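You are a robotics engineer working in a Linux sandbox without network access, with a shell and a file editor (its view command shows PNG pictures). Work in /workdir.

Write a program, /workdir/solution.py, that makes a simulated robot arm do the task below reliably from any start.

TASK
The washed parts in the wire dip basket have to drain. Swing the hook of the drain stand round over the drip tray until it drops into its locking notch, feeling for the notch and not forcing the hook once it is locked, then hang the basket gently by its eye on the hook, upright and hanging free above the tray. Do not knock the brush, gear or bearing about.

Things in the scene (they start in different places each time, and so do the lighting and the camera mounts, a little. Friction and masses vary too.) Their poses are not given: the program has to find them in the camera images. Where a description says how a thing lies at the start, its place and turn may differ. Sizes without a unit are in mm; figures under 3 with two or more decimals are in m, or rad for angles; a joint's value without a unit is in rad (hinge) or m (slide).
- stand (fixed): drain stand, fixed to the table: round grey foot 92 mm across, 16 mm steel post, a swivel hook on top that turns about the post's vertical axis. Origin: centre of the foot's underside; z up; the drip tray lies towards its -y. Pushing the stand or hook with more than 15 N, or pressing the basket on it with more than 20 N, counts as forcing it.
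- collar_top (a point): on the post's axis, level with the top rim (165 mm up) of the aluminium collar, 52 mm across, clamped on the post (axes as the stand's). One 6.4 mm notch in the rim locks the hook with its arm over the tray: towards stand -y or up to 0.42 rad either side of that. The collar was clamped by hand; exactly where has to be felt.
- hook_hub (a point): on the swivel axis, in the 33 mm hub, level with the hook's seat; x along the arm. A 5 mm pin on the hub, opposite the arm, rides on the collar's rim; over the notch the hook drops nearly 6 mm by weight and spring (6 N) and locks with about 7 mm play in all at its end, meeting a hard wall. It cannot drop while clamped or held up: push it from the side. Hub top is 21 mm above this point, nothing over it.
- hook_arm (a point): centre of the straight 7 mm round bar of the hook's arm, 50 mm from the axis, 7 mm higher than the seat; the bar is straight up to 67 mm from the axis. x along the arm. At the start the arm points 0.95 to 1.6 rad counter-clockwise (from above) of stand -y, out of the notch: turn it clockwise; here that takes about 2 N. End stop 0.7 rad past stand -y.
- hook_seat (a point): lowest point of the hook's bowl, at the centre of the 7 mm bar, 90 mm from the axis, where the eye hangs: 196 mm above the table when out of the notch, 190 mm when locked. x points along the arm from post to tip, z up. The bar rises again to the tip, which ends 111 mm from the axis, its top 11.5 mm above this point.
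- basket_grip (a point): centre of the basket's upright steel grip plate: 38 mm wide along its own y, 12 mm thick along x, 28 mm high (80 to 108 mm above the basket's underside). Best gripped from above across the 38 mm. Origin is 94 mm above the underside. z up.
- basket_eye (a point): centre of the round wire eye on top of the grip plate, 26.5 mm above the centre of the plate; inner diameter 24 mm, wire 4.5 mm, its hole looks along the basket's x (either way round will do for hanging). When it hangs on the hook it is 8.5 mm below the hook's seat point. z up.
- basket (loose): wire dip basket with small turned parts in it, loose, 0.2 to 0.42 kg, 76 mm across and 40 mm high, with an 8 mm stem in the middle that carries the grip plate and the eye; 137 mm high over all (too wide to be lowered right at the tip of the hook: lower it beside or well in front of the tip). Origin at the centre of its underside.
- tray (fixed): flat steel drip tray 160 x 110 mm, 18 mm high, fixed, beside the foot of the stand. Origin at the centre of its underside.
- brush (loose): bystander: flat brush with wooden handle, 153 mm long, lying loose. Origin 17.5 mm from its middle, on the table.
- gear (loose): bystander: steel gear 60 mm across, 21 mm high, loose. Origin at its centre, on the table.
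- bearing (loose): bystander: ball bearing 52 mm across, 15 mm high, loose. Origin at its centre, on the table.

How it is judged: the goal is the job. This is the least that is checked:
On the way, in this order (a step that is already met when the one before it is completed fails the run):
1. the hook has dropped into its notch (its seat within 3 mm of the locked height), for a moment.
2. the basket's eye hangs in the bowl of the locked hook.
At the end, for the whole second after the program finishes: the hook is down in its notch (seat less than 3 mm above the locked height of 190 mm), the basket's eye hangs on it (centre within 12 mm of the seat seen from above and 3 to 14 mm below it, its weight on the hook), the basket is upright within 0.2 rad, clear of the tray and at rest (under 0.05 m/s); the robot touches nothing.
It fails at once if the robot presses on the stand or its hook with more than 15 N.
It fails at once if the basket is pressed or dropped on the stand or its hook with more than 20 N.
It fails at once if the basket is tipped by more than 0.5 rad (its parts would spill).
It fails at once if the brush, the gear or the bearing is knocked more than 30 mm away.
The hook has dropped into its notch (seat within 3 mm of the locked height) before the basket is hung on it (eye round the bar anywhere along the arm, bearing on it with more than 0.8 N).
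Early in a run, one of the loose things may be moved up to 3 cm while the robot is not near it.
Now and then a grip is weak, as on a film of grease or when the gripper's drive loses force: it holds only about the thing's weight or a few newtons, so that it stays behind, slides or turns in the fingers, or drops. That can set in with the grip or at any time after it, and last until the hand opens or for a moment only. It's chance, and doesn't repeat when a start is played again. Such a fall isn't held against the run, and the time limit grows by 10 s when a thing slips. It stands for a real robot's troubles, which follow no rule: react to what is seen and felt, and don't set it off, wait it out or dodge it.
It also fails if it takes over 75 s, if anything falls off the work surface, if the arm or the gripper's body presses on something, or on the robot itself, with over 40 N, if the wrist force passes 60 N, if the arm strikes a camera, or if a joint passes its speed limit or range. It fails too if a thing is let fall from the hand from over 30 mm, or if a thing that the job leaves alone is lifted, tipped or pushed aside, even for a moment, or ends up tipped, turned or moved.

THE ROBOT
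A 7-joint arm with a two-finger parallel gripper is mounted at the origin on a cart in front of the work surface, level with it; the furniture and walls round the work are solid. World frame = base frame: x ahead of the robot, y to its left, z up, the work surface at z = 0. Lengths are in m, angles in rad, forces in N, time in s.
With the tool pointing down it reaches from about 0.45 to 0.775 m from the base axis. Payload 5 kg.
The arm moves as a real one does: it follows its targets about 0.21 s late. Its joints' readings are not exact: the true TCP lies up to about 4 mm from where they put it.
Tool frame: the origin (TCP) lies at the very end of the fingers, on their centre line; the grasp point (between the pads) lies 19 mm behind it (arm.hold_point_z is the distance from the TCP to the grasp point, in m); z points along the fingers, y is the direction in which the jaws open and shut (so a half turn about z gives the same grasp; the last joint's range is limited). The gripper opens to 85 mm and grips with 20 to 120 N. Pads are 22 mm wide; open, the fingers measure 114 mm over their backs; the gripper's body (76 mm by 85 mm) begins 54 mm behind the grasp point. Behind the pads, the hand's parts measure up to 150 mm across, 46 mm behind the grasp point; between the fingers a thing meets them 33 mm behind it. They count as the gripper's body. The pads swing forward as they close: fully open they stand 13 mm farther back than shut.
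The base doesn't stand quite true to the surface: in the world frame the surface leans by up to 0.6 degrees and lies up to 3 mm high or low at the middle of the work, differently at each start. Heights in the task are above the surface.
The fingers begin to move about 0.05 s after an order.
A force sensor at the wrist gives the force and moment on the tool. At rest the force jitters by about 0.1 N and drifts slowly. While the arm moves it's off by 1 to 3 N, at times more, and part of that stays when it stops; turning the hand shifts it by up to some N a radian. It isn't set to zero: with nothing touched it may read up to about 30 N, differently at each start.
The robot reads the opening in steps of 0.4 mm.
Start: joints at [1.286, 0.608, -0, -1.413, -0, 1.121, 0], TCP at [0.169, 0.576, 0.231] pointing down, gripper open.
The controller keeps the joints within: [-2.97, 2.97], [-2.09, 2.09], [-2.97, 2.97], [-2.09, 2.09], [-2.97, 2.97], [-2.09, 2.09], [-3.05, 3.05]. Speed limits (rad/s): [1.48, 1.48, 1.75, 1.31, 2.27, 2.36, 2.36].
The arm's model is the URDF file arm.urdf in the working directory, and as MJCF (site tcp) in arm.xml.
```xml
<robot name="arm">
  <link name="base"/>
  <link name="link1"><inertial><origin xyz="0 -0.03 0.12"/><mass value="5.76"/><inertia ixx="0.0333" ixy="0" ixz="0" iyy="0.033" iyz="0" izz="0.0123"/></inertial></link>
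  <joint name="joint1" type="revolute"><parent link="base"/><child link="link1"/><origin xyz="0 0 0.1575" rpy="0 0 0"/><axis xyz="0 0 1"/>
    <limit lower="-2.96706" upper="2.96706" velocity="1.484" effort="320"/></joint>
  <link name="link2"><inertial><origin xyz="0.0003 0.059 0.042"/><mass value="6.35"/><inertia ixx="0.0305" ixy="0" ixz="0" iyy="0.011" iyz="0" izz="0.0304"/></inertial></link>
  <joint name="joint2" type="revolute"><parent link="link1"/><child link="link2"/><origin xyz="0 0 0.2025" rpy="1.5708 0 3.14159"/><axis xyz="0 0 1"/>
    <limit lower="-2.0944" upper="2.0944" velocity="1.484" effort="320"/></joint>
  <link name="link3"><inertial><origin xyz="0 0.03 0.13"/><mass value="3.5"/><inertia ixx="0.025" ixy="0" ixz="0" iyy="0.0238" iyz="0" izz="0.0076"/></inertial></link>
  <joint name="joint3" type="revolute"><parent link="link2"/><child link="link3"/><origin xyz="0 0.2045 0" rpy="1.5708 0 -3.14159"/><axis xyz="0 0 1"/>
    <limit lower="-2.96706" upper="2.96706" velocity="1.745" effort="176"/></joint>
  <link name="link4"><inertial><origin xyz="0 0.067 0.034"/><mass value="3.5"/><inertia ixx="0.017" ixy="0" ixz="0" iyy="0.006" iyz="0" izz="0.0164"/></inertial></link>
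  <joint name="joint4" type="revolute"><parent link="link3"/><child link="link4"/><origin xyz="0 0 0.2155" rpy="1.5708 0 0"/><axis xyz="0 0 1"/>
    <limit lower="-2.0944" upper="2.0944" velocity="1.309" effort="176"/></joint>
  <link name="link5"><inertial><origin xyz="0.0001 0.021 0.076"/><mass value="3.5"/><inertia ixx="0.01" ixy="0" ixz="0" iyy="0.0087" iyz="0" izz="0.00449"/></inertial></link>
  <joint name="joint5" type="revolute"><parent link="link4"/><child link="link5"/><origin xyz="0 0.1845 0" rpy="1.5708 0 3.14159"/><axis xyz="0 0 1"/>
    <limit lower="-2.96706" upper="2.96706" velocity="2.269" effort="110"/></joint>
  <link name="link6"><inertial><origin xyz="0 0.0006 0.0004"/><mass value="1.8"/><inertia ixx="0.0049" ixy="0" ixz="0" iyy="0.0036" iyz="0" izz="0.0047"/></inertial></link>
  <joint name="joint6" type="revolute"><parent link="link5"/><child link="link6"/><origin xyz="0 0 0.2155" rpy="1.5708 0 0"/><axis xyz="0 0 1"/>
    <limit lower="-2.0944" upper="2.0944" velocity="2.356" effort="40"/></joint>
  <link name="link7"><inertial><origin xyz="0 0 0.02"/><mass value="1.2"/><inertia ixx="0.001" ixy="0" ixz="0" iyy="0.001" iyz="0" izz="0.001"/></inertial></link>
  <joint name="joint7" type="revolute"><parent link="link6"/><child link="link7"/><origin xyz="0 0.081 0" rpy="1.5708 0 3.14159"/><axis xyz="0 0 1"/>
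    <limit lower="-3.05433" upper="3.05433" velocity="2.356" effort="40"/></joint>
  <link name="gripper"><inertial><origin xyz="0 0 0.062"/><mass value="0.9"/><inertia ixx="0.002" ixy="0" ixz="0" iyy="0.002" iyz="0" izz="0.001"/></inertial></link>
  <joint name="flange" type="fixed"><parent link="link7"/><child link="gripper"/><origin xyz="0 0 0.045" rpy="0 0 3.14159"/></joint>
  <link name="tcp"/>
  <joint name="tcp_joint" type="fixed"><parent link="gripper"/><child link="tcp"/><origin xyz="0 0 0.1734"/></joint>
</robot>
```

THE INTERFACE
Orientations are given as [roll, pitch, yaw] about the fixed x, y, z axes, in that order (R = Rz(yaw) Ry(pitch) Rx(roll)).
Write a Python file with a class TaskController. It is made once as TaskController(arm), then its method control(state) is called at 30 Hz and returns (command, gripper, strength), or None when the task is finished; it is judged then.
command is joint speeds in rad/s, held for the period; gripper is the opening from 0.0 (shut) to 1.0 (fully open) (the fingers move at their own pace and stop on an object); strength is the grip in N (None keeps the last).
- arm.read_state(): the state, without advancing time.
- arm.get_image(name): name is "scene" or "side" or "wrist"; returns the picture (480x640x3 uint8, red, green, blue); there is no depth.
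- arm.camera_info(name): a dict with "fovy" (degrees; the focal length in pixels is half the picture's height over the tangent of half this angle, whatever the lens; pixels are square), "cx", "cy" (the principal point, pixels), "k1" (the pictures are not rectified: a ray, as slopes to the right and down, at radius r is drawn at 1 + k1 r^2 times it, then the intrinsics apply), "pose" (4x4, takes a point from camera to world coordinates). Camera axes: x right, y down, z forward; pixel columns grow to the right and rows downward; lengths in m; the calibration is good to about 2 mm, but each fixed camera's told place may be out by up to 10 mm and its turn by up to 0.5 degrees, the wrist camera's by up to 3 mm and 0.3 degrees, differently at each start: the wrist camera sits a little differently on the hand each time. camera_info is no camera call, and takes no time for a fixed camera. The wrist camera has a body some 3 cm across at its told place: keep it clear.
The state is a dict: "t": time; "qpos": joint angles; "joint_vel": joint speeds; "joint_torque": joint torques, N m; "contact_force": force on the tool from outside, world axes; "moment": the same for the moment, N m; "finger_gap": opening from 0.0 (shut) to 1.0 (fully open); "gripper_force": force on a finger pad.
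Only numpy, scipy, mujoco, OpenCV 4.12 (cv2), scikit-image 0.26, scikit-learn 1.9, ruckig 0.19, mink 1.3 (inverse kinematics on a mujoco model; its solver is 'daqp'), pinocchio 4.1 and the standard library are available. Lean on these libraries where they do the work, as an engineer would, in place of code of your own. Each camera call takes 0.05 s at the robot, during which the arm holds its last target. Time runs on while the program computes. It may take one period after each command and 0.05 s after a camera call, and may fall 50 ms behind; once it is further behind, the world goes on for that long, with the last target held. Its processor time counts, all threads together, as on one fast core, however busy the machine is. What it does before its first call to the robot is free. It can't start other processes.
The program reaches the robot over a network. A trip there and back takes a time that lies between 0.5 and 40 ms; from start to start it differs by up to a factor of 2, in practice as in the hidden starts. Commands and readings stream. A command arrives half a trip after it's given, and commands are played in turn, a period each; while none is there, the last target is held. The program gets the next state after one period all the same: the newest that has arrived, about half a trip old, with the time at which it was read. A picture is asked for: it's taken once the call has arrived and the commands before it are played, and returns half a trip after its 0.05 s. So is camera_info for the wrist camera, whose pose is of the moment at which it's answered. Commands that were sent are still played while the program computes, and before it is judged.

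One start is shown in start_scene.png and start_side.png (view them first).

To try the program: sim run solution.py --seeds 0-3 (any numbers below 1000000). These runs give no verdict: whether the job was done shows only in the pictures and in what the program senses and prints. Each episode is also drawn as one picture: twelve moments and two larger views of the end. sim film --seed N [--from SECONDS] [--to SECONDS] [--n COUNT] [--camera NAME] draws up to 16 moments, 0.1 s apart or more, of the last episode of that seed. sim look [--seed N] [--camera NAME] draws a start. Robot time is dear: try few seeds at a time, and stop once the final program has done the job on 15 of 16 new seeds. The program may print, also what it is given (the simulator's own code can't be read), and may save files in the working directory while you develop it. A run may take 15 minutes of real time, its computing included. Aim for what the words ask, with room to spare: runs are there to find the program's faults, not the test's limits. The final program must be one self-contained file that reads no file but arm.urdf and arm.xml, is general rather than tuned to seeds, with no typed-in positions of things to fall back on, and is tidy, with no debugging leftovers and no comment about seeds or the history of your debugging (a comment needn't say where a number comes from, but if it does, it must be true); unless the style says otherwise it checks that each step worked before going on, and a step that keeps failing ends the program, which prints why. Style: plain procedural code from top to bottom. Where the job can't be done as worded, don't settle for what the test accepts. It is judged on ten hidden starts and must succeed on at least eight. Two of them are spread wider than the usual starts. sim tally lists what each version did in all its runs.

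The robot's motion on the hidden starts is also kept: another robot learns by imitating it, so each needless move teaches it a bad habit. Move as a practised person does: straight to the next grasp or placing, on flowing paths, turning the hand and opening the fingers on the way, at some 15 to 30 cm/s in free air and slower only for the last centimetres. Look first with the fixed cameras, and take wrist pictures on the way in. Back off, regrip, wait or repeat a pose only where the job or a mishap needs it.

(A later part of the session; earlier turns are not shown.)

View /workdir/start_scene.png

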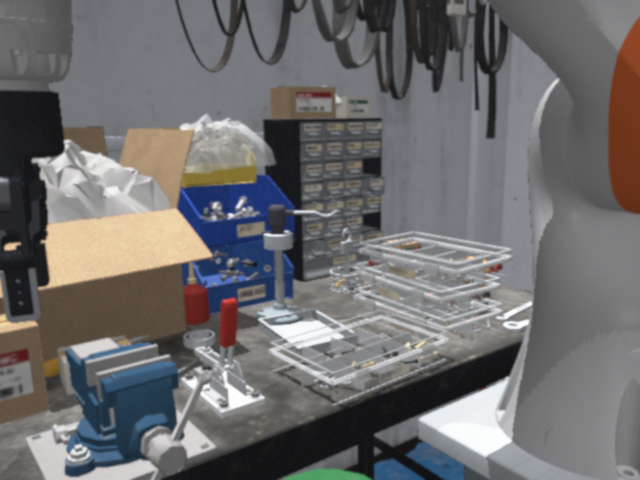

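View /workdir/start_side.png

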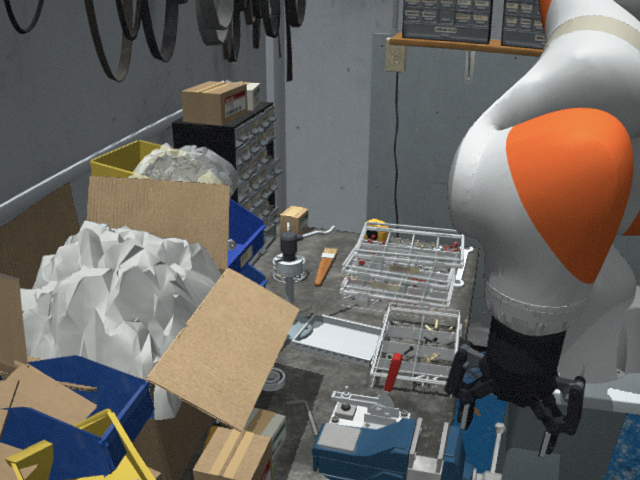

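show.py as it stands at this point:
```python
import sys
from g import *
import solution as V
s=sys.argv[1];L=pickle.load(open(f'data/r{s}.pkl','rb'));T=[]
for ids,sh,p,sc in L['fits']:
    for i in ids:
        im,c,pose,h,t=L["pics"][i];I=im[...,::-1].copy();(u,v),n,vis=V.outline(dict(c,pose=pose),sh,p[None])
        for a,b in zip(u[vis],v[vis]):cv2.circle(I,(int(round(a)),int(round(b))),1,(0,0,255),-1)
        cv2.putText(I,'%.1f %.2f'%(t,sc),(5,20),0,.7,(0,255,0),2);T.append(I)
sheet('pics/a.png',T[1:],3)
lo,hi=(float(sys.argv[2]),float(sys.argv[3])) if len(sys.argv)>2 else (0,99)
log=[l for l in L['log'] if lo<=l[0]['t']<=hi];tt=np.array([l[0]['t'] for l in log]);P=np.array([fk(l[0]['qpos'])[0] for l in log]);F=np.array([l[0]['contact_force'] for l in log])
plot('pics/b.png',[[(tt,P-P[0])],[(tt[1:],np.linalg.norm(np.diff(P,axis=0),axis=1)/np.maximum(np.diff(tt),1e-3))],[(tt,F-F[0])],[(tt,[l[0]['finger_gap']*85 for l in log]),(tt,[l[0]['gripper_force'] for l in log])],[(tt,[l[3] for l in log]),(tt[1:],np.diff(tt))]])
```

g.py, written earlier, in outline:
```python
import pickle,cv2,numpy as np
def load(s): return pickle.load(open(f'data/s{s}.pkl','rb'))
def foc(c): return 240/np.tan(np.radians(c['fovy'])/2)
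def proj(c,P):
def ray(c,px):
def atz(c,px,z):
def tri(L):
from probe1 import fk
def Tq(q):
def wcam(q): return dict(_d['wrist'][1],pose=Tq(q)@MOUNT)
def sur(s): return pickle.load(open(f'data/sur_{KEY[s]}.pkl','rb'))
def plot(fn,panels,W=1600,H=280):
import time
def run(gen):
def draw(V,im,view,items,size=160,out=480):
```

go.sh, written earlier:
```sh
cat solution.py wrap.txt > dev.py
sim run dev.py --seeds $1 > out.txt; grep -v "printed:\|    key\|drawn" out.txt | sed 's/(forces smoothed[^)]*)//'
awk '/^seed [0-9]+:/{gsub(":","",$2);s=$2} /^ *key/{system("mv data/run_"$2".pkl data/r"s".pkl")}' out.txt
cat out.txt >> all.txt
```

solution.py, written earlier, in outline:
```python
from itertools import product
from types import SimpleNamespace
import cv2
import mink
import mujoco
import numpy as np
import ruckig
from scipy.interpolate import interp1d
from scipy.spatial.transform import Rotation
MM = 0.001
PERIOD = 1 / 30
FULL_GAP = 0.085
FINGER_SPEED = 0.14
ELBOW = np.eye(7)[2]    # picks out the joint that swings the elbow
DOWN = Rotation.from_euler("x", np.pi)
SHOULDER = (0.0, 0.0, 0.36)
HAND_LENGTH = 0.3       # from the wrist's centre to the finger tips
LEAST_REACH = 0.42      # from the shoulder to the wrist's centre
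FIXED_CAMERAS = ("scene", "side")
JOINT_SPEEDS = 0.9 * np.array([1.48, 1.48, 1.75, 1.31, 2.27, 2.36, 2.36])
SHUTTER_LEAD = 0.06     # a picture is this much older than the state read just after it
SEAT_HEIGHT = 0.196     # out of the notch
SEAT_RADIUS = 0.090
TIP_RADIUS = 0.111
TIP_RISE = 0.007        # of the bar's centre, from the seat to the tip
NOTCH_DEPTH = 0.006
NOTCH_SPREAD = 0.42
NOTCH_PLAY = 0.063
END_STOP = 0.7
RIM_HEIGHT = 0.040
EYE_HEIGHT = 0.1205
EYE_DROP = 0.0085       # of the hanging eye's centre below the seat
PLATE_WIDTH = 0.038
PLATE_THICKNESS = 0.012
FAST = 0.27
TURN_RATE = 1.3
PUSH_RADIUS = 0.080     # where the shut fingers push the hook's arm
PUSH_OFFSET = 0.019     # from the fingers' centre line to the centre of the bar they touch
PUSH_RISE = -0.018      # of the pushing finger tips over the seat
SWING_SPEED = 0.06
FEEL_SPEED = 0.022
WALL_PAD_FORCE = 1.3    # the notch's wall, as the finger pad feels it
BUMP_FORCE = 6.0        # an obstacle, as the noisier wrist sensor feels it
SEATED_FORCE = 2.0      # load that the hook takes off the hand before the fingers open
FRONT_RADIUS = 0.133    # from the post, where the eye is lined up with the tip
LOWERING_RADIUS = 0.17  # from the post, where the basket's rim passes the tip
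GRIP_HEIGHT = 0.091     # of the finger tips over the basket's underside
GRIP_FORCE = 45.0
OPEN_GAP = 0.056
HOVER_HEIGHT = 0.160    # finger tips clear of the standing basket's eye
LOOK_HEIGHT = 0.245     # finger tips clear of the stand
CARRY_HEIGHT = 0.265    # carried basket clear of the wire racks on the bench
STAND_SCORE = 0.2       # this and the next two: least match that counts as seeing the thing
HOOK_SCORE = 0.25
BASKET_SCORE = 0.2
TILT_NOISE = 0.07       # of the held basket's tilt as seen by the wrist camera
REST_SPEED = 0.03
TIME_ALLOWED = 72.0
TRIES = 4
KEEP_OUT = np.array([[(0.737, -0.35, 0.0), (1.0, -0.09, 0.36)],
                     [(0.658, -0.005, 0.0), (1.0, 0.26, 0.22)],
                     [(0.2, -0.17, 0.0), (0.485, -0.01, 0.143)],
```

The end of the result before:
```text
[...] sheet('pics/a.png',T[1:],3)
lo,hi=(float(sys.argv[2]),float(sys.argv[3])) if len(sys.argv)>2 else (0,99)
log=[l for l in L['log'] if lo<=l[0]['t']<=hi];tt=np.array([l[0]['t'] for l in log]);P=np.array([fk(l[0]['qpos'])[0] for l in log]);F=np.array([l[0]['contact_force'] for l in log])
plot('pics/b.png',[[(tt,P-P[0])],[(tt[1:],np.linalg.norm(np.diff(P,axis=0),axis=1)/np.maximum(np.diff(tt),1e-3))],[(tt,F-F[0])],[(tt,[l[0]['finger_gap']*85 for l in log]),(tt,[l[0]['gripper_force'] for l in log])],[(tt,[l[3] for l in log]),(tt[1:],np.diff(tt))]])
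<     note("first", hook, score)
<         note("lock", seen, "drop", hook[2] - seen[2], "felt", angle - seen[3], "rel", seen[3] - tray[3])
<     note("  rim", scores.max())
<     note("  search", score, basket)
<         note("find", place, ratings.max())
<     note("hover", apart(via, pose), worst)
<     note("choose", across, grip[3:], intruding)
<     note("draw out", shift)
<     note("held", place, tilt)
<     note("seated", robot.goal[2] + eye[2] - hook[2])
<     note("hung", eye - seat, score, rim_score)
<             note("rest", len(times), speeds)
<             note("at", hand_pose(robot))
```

```bash
cd /workdir && cat >> wrap.txt <<'E'
_eih=eye_in_hand
def eye_in_hand(robot,view):
    r=yield from _eih(robot,view);note('held',r[0],r[1],'pic',view['id']);return r
_bo=best_of
def best_of(view,shape,poses,field="sharp"):
    sc=yield from match(view,shape,poses,field);p=poses[sc.argmax()]
    if 'tips' in view and view['id']<30:_L['fits'].append(([view["id"]],shape,p,sc.max()))
    return p
E
bash go.sh 102; export OMP_NUM_THREADS=1; python3 show.py 102
```

```text
seed 102: ran (75.38 s, 0.05 s of it while the program computed)
  peaks : {'wrist_N': 30.44, 'joint_speed': 0.66}
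    15.50 held [-0.0001, -0.0006, 0.0061] [0.075, 0.0] pic 7
    Mishap: the eye caught on the hook.
    33.10 held [-0.0002, -0.0001, 0.0066] [0.075, 0.0] pic 10
    Mishap: the eye caught on the hook.
    50.71 held [0.0001, -0.0005, 0.0075] [0.0, 0.0] pic 13
    Mishap: the eye caught on the hook.
    68.28 held [0.0001, -0.0005, 0.0075] [0.0, 0.0] pic 16
1 run
```

```bash
cd /workdir && ls -la data/r102.pkl; export OMP_NUM_THREADS=1; python3 show.py 102 12 27; python3 -c "
import cv2;I=cv2.imread('pics/a.png');print(I.shape);cv2.imwrite('pics/a.png',I[:480*4])"
```

View /workdir/pics/a.png

View /workdir/pics/b.png

```text
-rw-r--r-- 1 agent agent 16891003 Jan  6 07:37 data/r102.pkl
(3840, 1920, 3)
```

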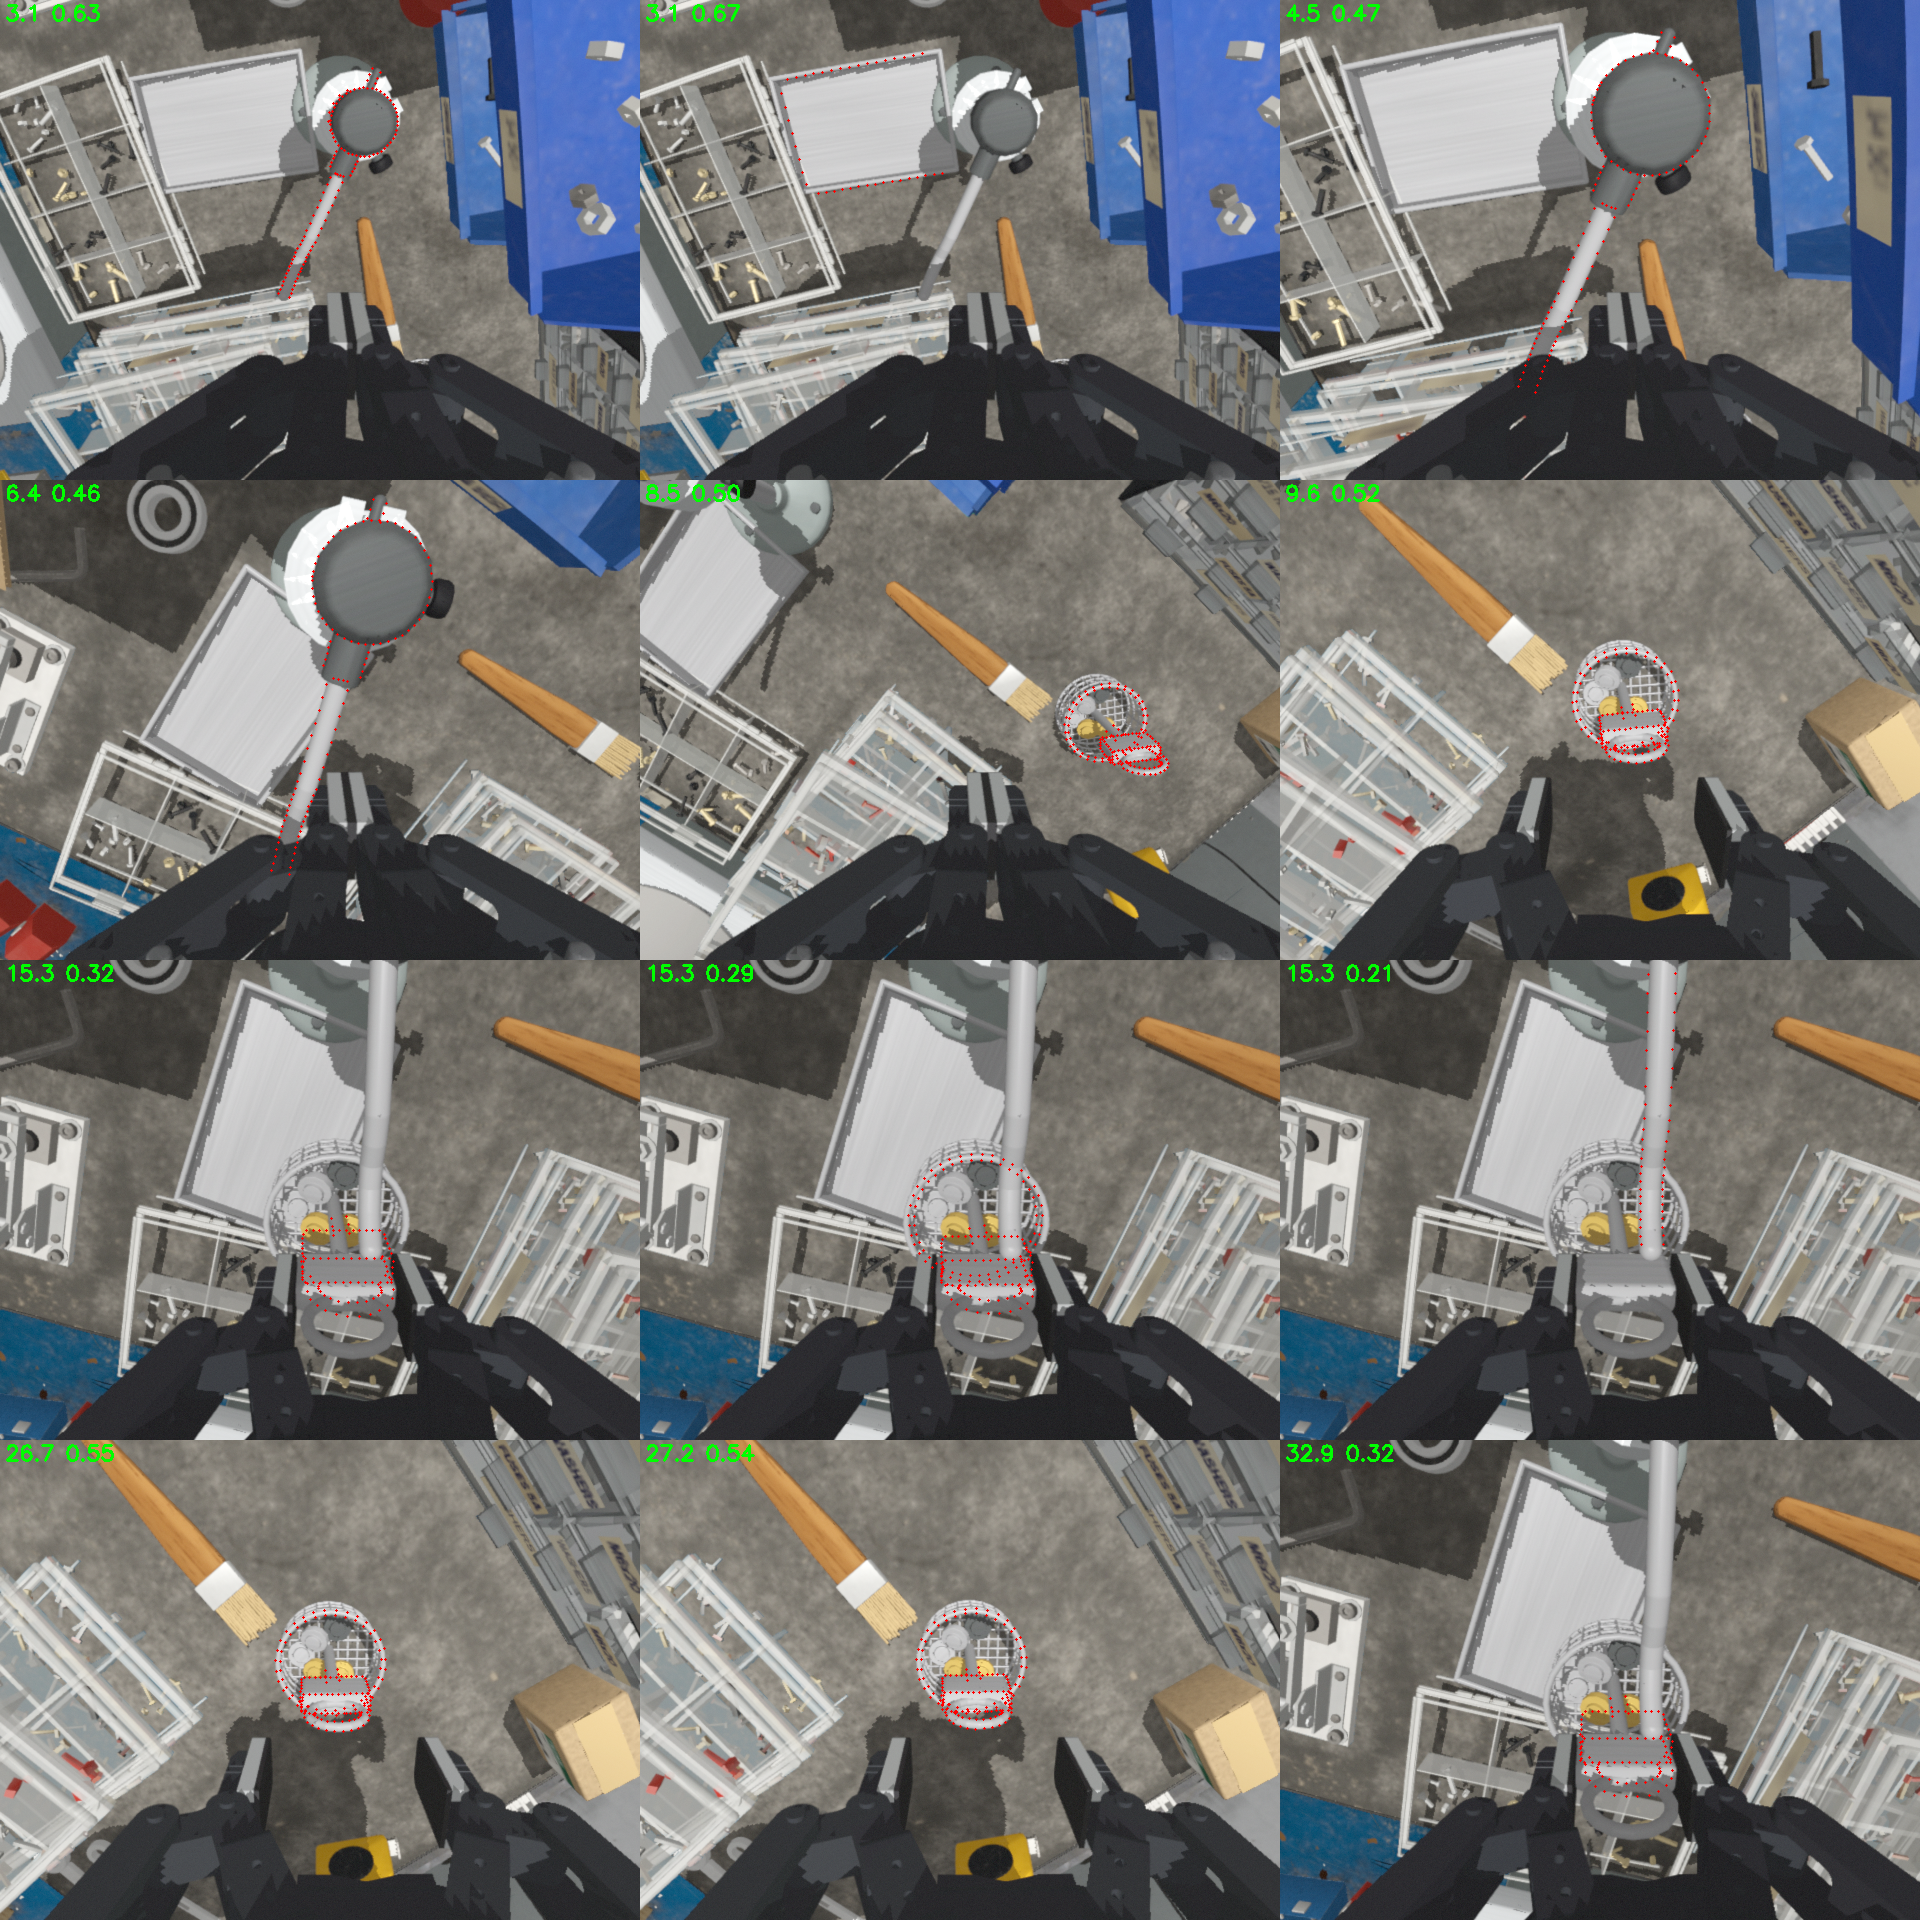

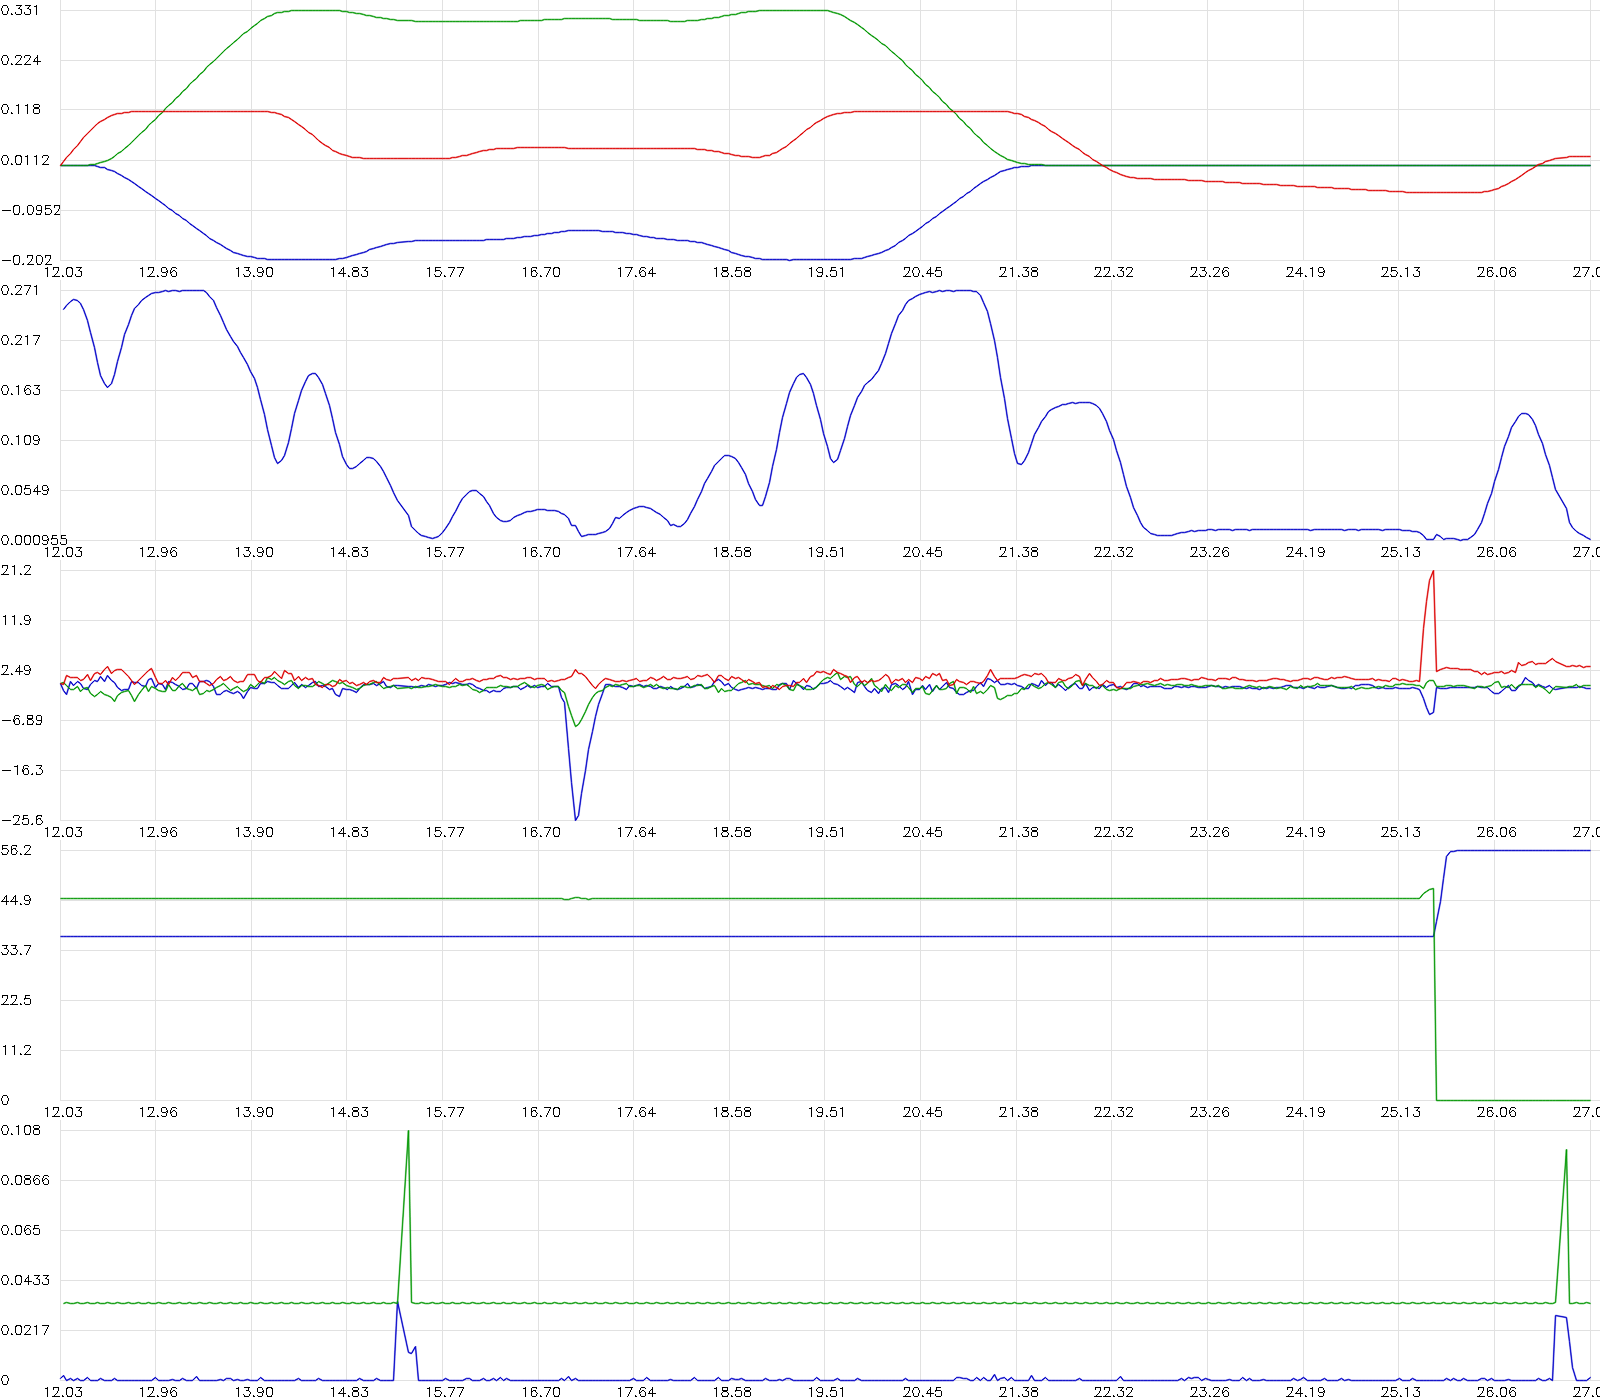

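```bash
cd /workdir && export OMP_NUM_THREADS=1 OPENBLAS_NUM_THREADS=1; ls data | tr '\n' ' '; cat > ih.py <<'E'
from g import *
import glob,solution as V
from scipy.spatial.transform import Rotation as Ro
out=[]
for f in sorted(glob.glob('data/r[0-9]*.pkl')):
    L=pickle.load(open(f,'rb'))
    if 'mount' not in L: continue
    tt=np.array([l[0]['t'] for l in L['log']])
    for p in L['pics']:
        if len(p)!=5: continue
        im,c,pose,h,t=p
        if im is None or not len(h): continue
        st=L['log'][min(np.searchsorted(tt,t),len(tt)-1)]
        if st[0]['gripper_force']>20 and abs(st[0]['finger_gap']*85-38)<4:
            tool=pose@np.linalg.inv(L['mount'])
            yaw=(Ro.from_matrix(tool[:3,:3])*V.DOWN).as_euler('ZYX')
            out.append((f,t,im,c,pose,h,tool[:3,3],yaw))
pickle.dump(out,open('data/inhand.pkl','wb'));print(len(out))
sheet('pics/a.png',[cv2.putText(o[2][150:430,220:470,::-1].copy(),o[0][6:-4],(3,15),0,.6,(0,255,0),2) for o in out],8)
E
python3 ih.py
```

View /workdir/pics/a.png

```text
drop17.pkl drop18.pkl drop6.pkl r0.pkl r10.pkl r102.pkl r11.pkl r12.pkl r13.pkl r14.pkl r15.pkl r16.pkl r17.pkl r18.pkl r19.pkl r2.pkl r20.pkl r21.pkl r22.pkl r23.pkl r24.pkl r25.pkl r26.pkl r27.pkl r28.pkl r29.pkl r3.pkl r30.pkl r31.pkl r32.pkl r33.pkl r34.pkl r4.pkl r5.pkl r6.pkl r7.pkl r8.pkl r9.pkl s0.pkl s1.pkl s10.pkl s11.pkl s12.pkl s13.pkl s14.pkl s15.pkl s2.pkl s3.pkl s4.pkl s5.pkl s6.pkl s7.pkl s8.pkl s9.pkl sur_25955.pkl sur_61207.pkl sur_78658.pkl 38
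```

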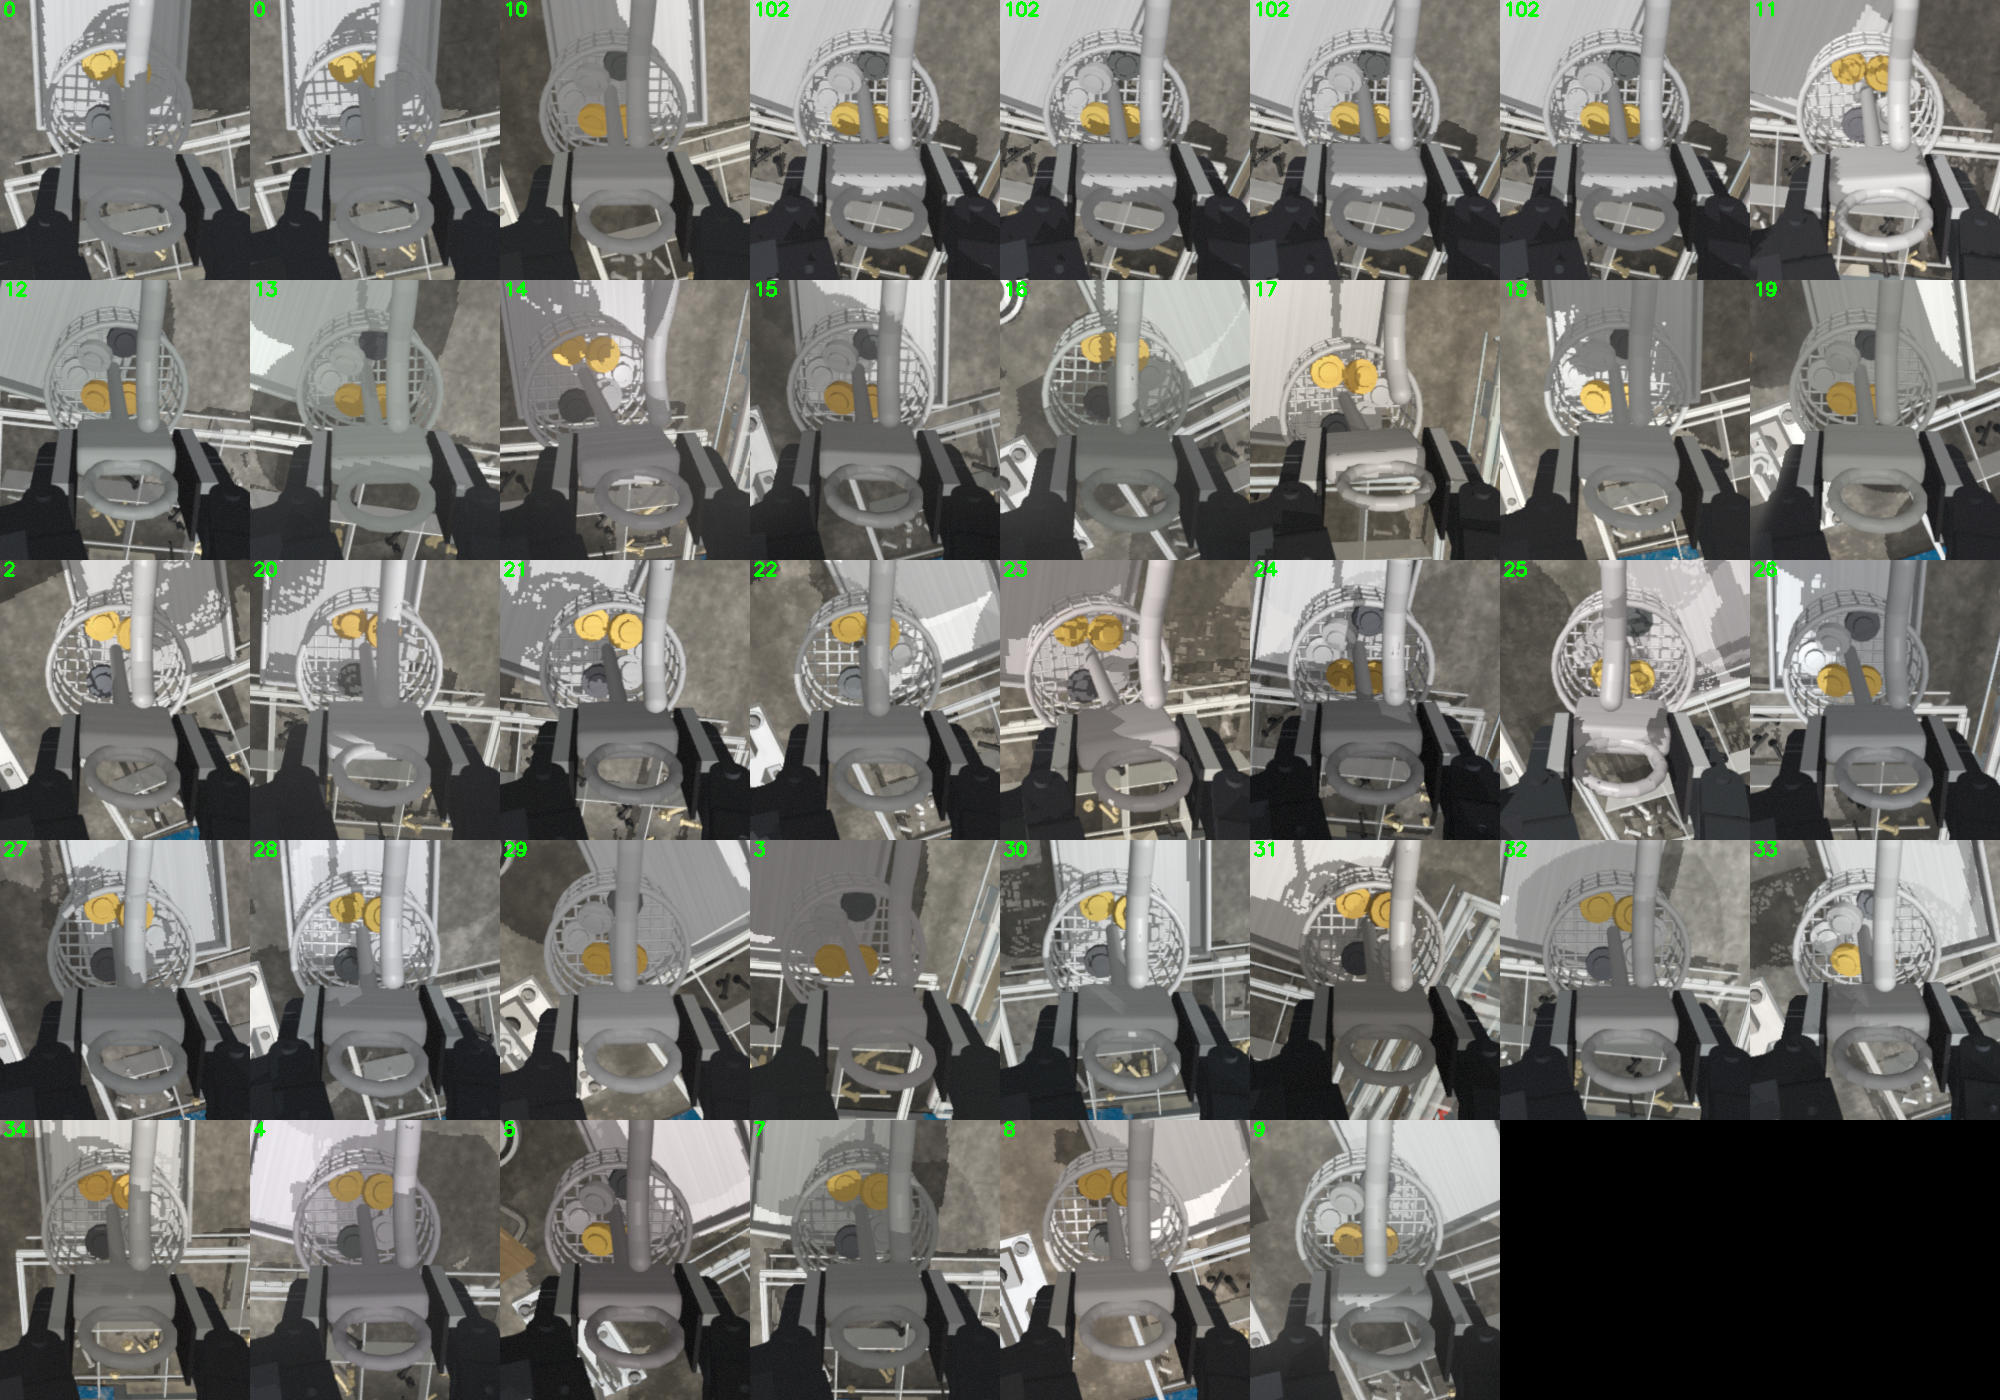

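```bash
cd /workdir && export OMP_NUM_THREADS=1 OPENBLAS_NUM_THREADS=1; cat > ih2.py <<'E'
import pickle,numpy as np,time
from solution import *
def run(g):
    try:
        while 1: next(g)
    except StopIteration as e: return e.value
D=pickle.load(open('data/inhand.pkl','rb'))
E=circle(120.5,14.25,48,2.25,upright=True);E=E[E[:,2]>0.113]
EL=circle(120.5,14.25,48,2.25,1,upright=True);EL=EL[EL[:,2]>0.113]
opts=[('Hb',HANDLE,['blurred']),('Hs',HANDLE,['sharp']),('Eb',E,['blurred']),('Es',E,['sharp']),('E+Ps',np.vstack([E,E,PLATE]),['sharp']),('E+R',np.vstack([E,E,RIM_OVER_TRAY]),['sharp'])]
print([o[0] for o in opts]);M=[]
for f,t,im,c,pose,h,tips,ypr in D:
    v=make_view(im,c,pose,h);fw=heading(ypr[0])
    side=np.outer(steps(0.008,0.0005),pose_of(-fw[1],fw[0]))
    P=grid(pose_of(*tips,ypr[0])+side,z=np.arange(0.004,0.038,0.0005),yaw=steps(0.12,0.06))
    z=P[:,2]-tips[2];s='%4s'%f[6:-4];m=[]
    for n,sh,fl in opts:
        sc=sum(run(match(v,sh,raised(P,-EYE_HEIGHT),x)) for x in fl);b=sc.argmax()
        mg=sc[b]-sc[abs(z-z[b])>0.005].max();m.append(mg)
        s+=' | %4.1f %.2f %.2f'%(z[b]*1e3,sc[b],mg)
    print(s);M.append(m)
print(np.round(np.mean(M,0),3),np.round(np.min(M,0),3))
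E
python3 ih2.py
```

```text
['Hb', 'Hs', 'Eb', 'Es', 'E+Ps', 'E+R']
   0 | 28.5 0.27 0.05 | 29.5 0.28 0.07 | 29.5 0.38 0.09 | 29.0 0.42 0.14 | 29.0 0.36 0.14 | 29.0 0.33 0.10
   0 | 27.0 0.25 0.02 | 27.5 0.24 0.04 | 27.5 0.37 0.09 | 27.5 0.44 0.16 | 27.5 0.34 0.13 | 27.5 0.36 0.12
  10 | 29.5 0.33 0.11 | 29.5 0.35 0.15 | 30.0 0.40 0.09 | 30.0 0.44 0.14 | 29.5 0.39 0.15 | 30.0 0.39 0.10
 102 |  6.5 0.32 0.02 | 27.5 0.32 0.03 | 28.0 0.41 0.09 | 28.0 0.50 0.24 | 27.5 0.40 0.14 | 28.0 0.45 0.18
 102 |  7.0 0.32 0.02 | 28.0 0.33 0.05 | 28.0 0.42 0.12 | 28.0 0.53 0.25 | 28.0 0.42 0.18 | 28.0 0.47 0.20
 102 |  7.5 0.32 0.02 | 28.0 0.34 0.05 | 28.0 0.42 0.13 | 28.0 0.54 0.26 | 28.0 0.43 0.18 | 28.0 0.48 0.22
 102 |  7.5 0.31 0.02 | 28.0 0.34 0.05 | 28.5 0.41 0.11 | 28.5 0.52 0.25 | 28.0 0.42 0.17 | 28.5 0.46 0.19
  11 | 28.5 0.35 0.00 | 29.0 0.37 0.05 | 29.5 0.53 0.10 | 29.5 0.56 0.17 | 29.5 0.45 0.10 | 29.5 0.47 0.13
  12 | 23.0 0.32 0.11 | 23.5 0.32 0.13 | 23.5 0.42 0.13 | 23.5 0.49 0.20 | 23.5 0.39 0.17 | 23.5 0.43 0.15
  13 | 29.0 0.33 0.07 | 29.0 0.34 0.08 | 29.0 0.46 0.17 | 29.0 0.49 0.22 | 29.0 0.41 0.17 | 29.0 0.42 0.18
  14 | 28.5 0.29 0.09 | 28.5 0.30 0.10 | 28.5 0.35 0.12 | 28.5 0.41 0.17 | 28.5 0.36 0.17 | 28.5 0.32 0.09
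  15 | 27.0 0.31 0.10 | 27.0 0.33 0.12 | 28.0 0.40 0.06 | 27.0 0.45 0.09 | 27.0 0.38 0.10 | 27.0 0.41 0.09
  16 | 28.5 0.24 0.05 | 29.0 0.27 0.08 | 29.5 0.33 0.11 | 29.5 0.41 0.17 | 29.5 0.34 0.14 | 29.5 0.37 0.12
  17 | 30.5 0.31 0.04 | 29.5 0.34 0.07 | 28.5 0.48 0.08 | 30.0 0.47 0.04 | 30.0 0.39 0.05 | 30.0 0.40 0.03
  18 | 31.0 0.25 0.02 | 28.0 0.24 0.05 | 28.5 0.38 0.07 | 28.5 0.48 0.16 | 28.5 0.36 0.12 | 28.5 0.38 0.13
  19 | 28.5 0.29 0.09 | 29.0 0.32 0.10 | 30.0 0.42 0.11 | 30.0 0.48 0.19 | 29.0 0.39 0.15 | 29.5 0.38 0.11
   2 | 28.5 0.21 0.04 | 28.0 0.22 0.04 | 27.5 0.33 0.10 | 27.5 0.36 0.12 | 27.5 0.28 0.10 | 27.5 0.35 0.10
  20 | 26.5 0.26 0.05 | 26.0 0.27 0.08 | 27.0 0.37 0.04 | 26.5 0.43 0.10 | 26.5 0.35 0.09 | 26.5 0.40 0.09
  21 | 25.5 0.31 0.09 | 25.5 0.33 0.12 | 25.5 0.49 0.15 | 26.0 0.56 0.22 | 26.0 0.43 0.18 | 26.0 0.48 0.17
  22 | 29.5 0.29 0.05 | 28.5 0.31 0.10 | 29.0 0.36 0.02 | 29.0 0.43 0.08 | 29.0 0.36 0.08 | 29.0 0.37 0.06
  23 | 29.0 0.32 0.08 | 29.0 0.34 0.12 | 29.0 0.51 0.18 | 29.0 0.57 0.25 | 29.0 0.45 0.19 | 29.0 0.48 0.18
  24 | 25.5 0.31 0.08 | 25.5 0.32 0.08 | 26.0 0.45 0.12 | 26.5 0.49 0.17 | 26.0 0.41 0.15 | 26.5 0.42 0.07
  25 | 22.5 0.33 0.09 | 23.0 0.32 0.07 | 23.5 0.43 0.08 | 23.5 0.45 0.11 | 23.5 0.37 0.11 | 23.5 0.37 0.07
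  26 | 27.5 0.31 0.08 | 27.5 0.34 0.13 | 28.0 0.49 0.14 | 28.0 0.56 0.22 | 28.0 0.44 0.17 | 28.0 0.47 0.15
  27 | 30.5 0.36 0.06 | 30.0 0.38 0.09 | 31.5 0.42 0.10 | 31.0 0.48 0.16 | 31.0 0.43 0.16 | 31.0 0.41 0.12
  28 | 30.5 0.37 0.15 | 31.0 0.39 0.17 | 31.0 0.48 0.15 | 31.0 0.54 0.20 | 31.0 0.45 0.20 | 31.0 0.45 0.15
  29 | 29.0 0.27 0.07 | 29.0 0.27 0.10 | 30.5 0.40 0.12 | 29.5 0.42 0.12 | 29.5 0.34 0.11 | 29.5 0.37 0.10
   3 | 28.5 0.26 0.04 | 28.0 0.26 0.04 | 28.5 0.44 0.09 | 28.5 0.53 0.20 | 28.5 0.40 0.13 | 28.5 0.38 0.12
  30 | 30.0 0.31 0.03 | 30.0 0.29 0.06 | 30.5 0.41 0.08 | 29.0 0.47 0.12 | 29.0 0.38 0.08 | 29.0 0.41 0.10
  31 | 26.5 0.32 0.06 | 26.5 0.37 0.11 | 26.5 0.47 0.17 | 26.5 0.50 0.20 | 26.5 0.43 0.20 | 26.5 0.43 0.16
  32 | 30.0 0.31 0.05 | 29.5 0.32 0.08 | 30.0 0.45 0.11 | 30.0 0.49 0.15 | 30.0 0.40 0.12 | 30.5 0.39 0.10
  33 | 28.0 0.29 0.01 | 28.0 0.29 0.07 | 28.5 0.42 0.10 | 28.5 0.48 0.16 | 28.5 0.38 0.12 | 28.5 0.43 0.12
  34 | 27.0 0.28 0.06 | 27.5 0.28 0.06 | 27.5 0.39 0.11 | 28.0 0.44 0.14 | 27.5 0.35 0.10 | 28.0 0.37 0.10
   4 | 27.5 0.31 0.08 | 28.0 0.31 0.09 | 23.5 0.37 0.02 | 28.5 0.42 0.05 | 28.5 0.35 0.08 | 28.5 0.40 0.06
   5 | 27.5 0.40 0.10 | 28.0 0.36 0.09 | 28.0 0.57 0.20 | 28.0 0.57 0.21 | 28.0 0.46 0.18 | 28.0 0.50 0.17
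   7 | 27.0 0.28 0.10 | 27.5 0.30 0.13 | 27.5 0.44 0.19 | 28.0 0.47 0.21 | 27.5 0.36 0.16 | 28.0 0.39 0.16
   8 | 25.0 0.26 0.07 | 24.5 0.27 0.08 | 24.5 0.33 0.11 | 24.5 0.40 0.16 | 24.5 0.34 0.14 | 24.5 0.38 0.12
   9 | 28.0 0.36 0.07 | 28.5 0.39 0.10 | 28.5 0.39 0.04 | 28.5 0.49 0.15 | 28.5 0.43 0.18 | 28.5 0.44 0.13
[0.061 0.085 0.108 0.167 0.14  0.125] [0.    0.032 0.023 0.043 0.054 0.035]
```

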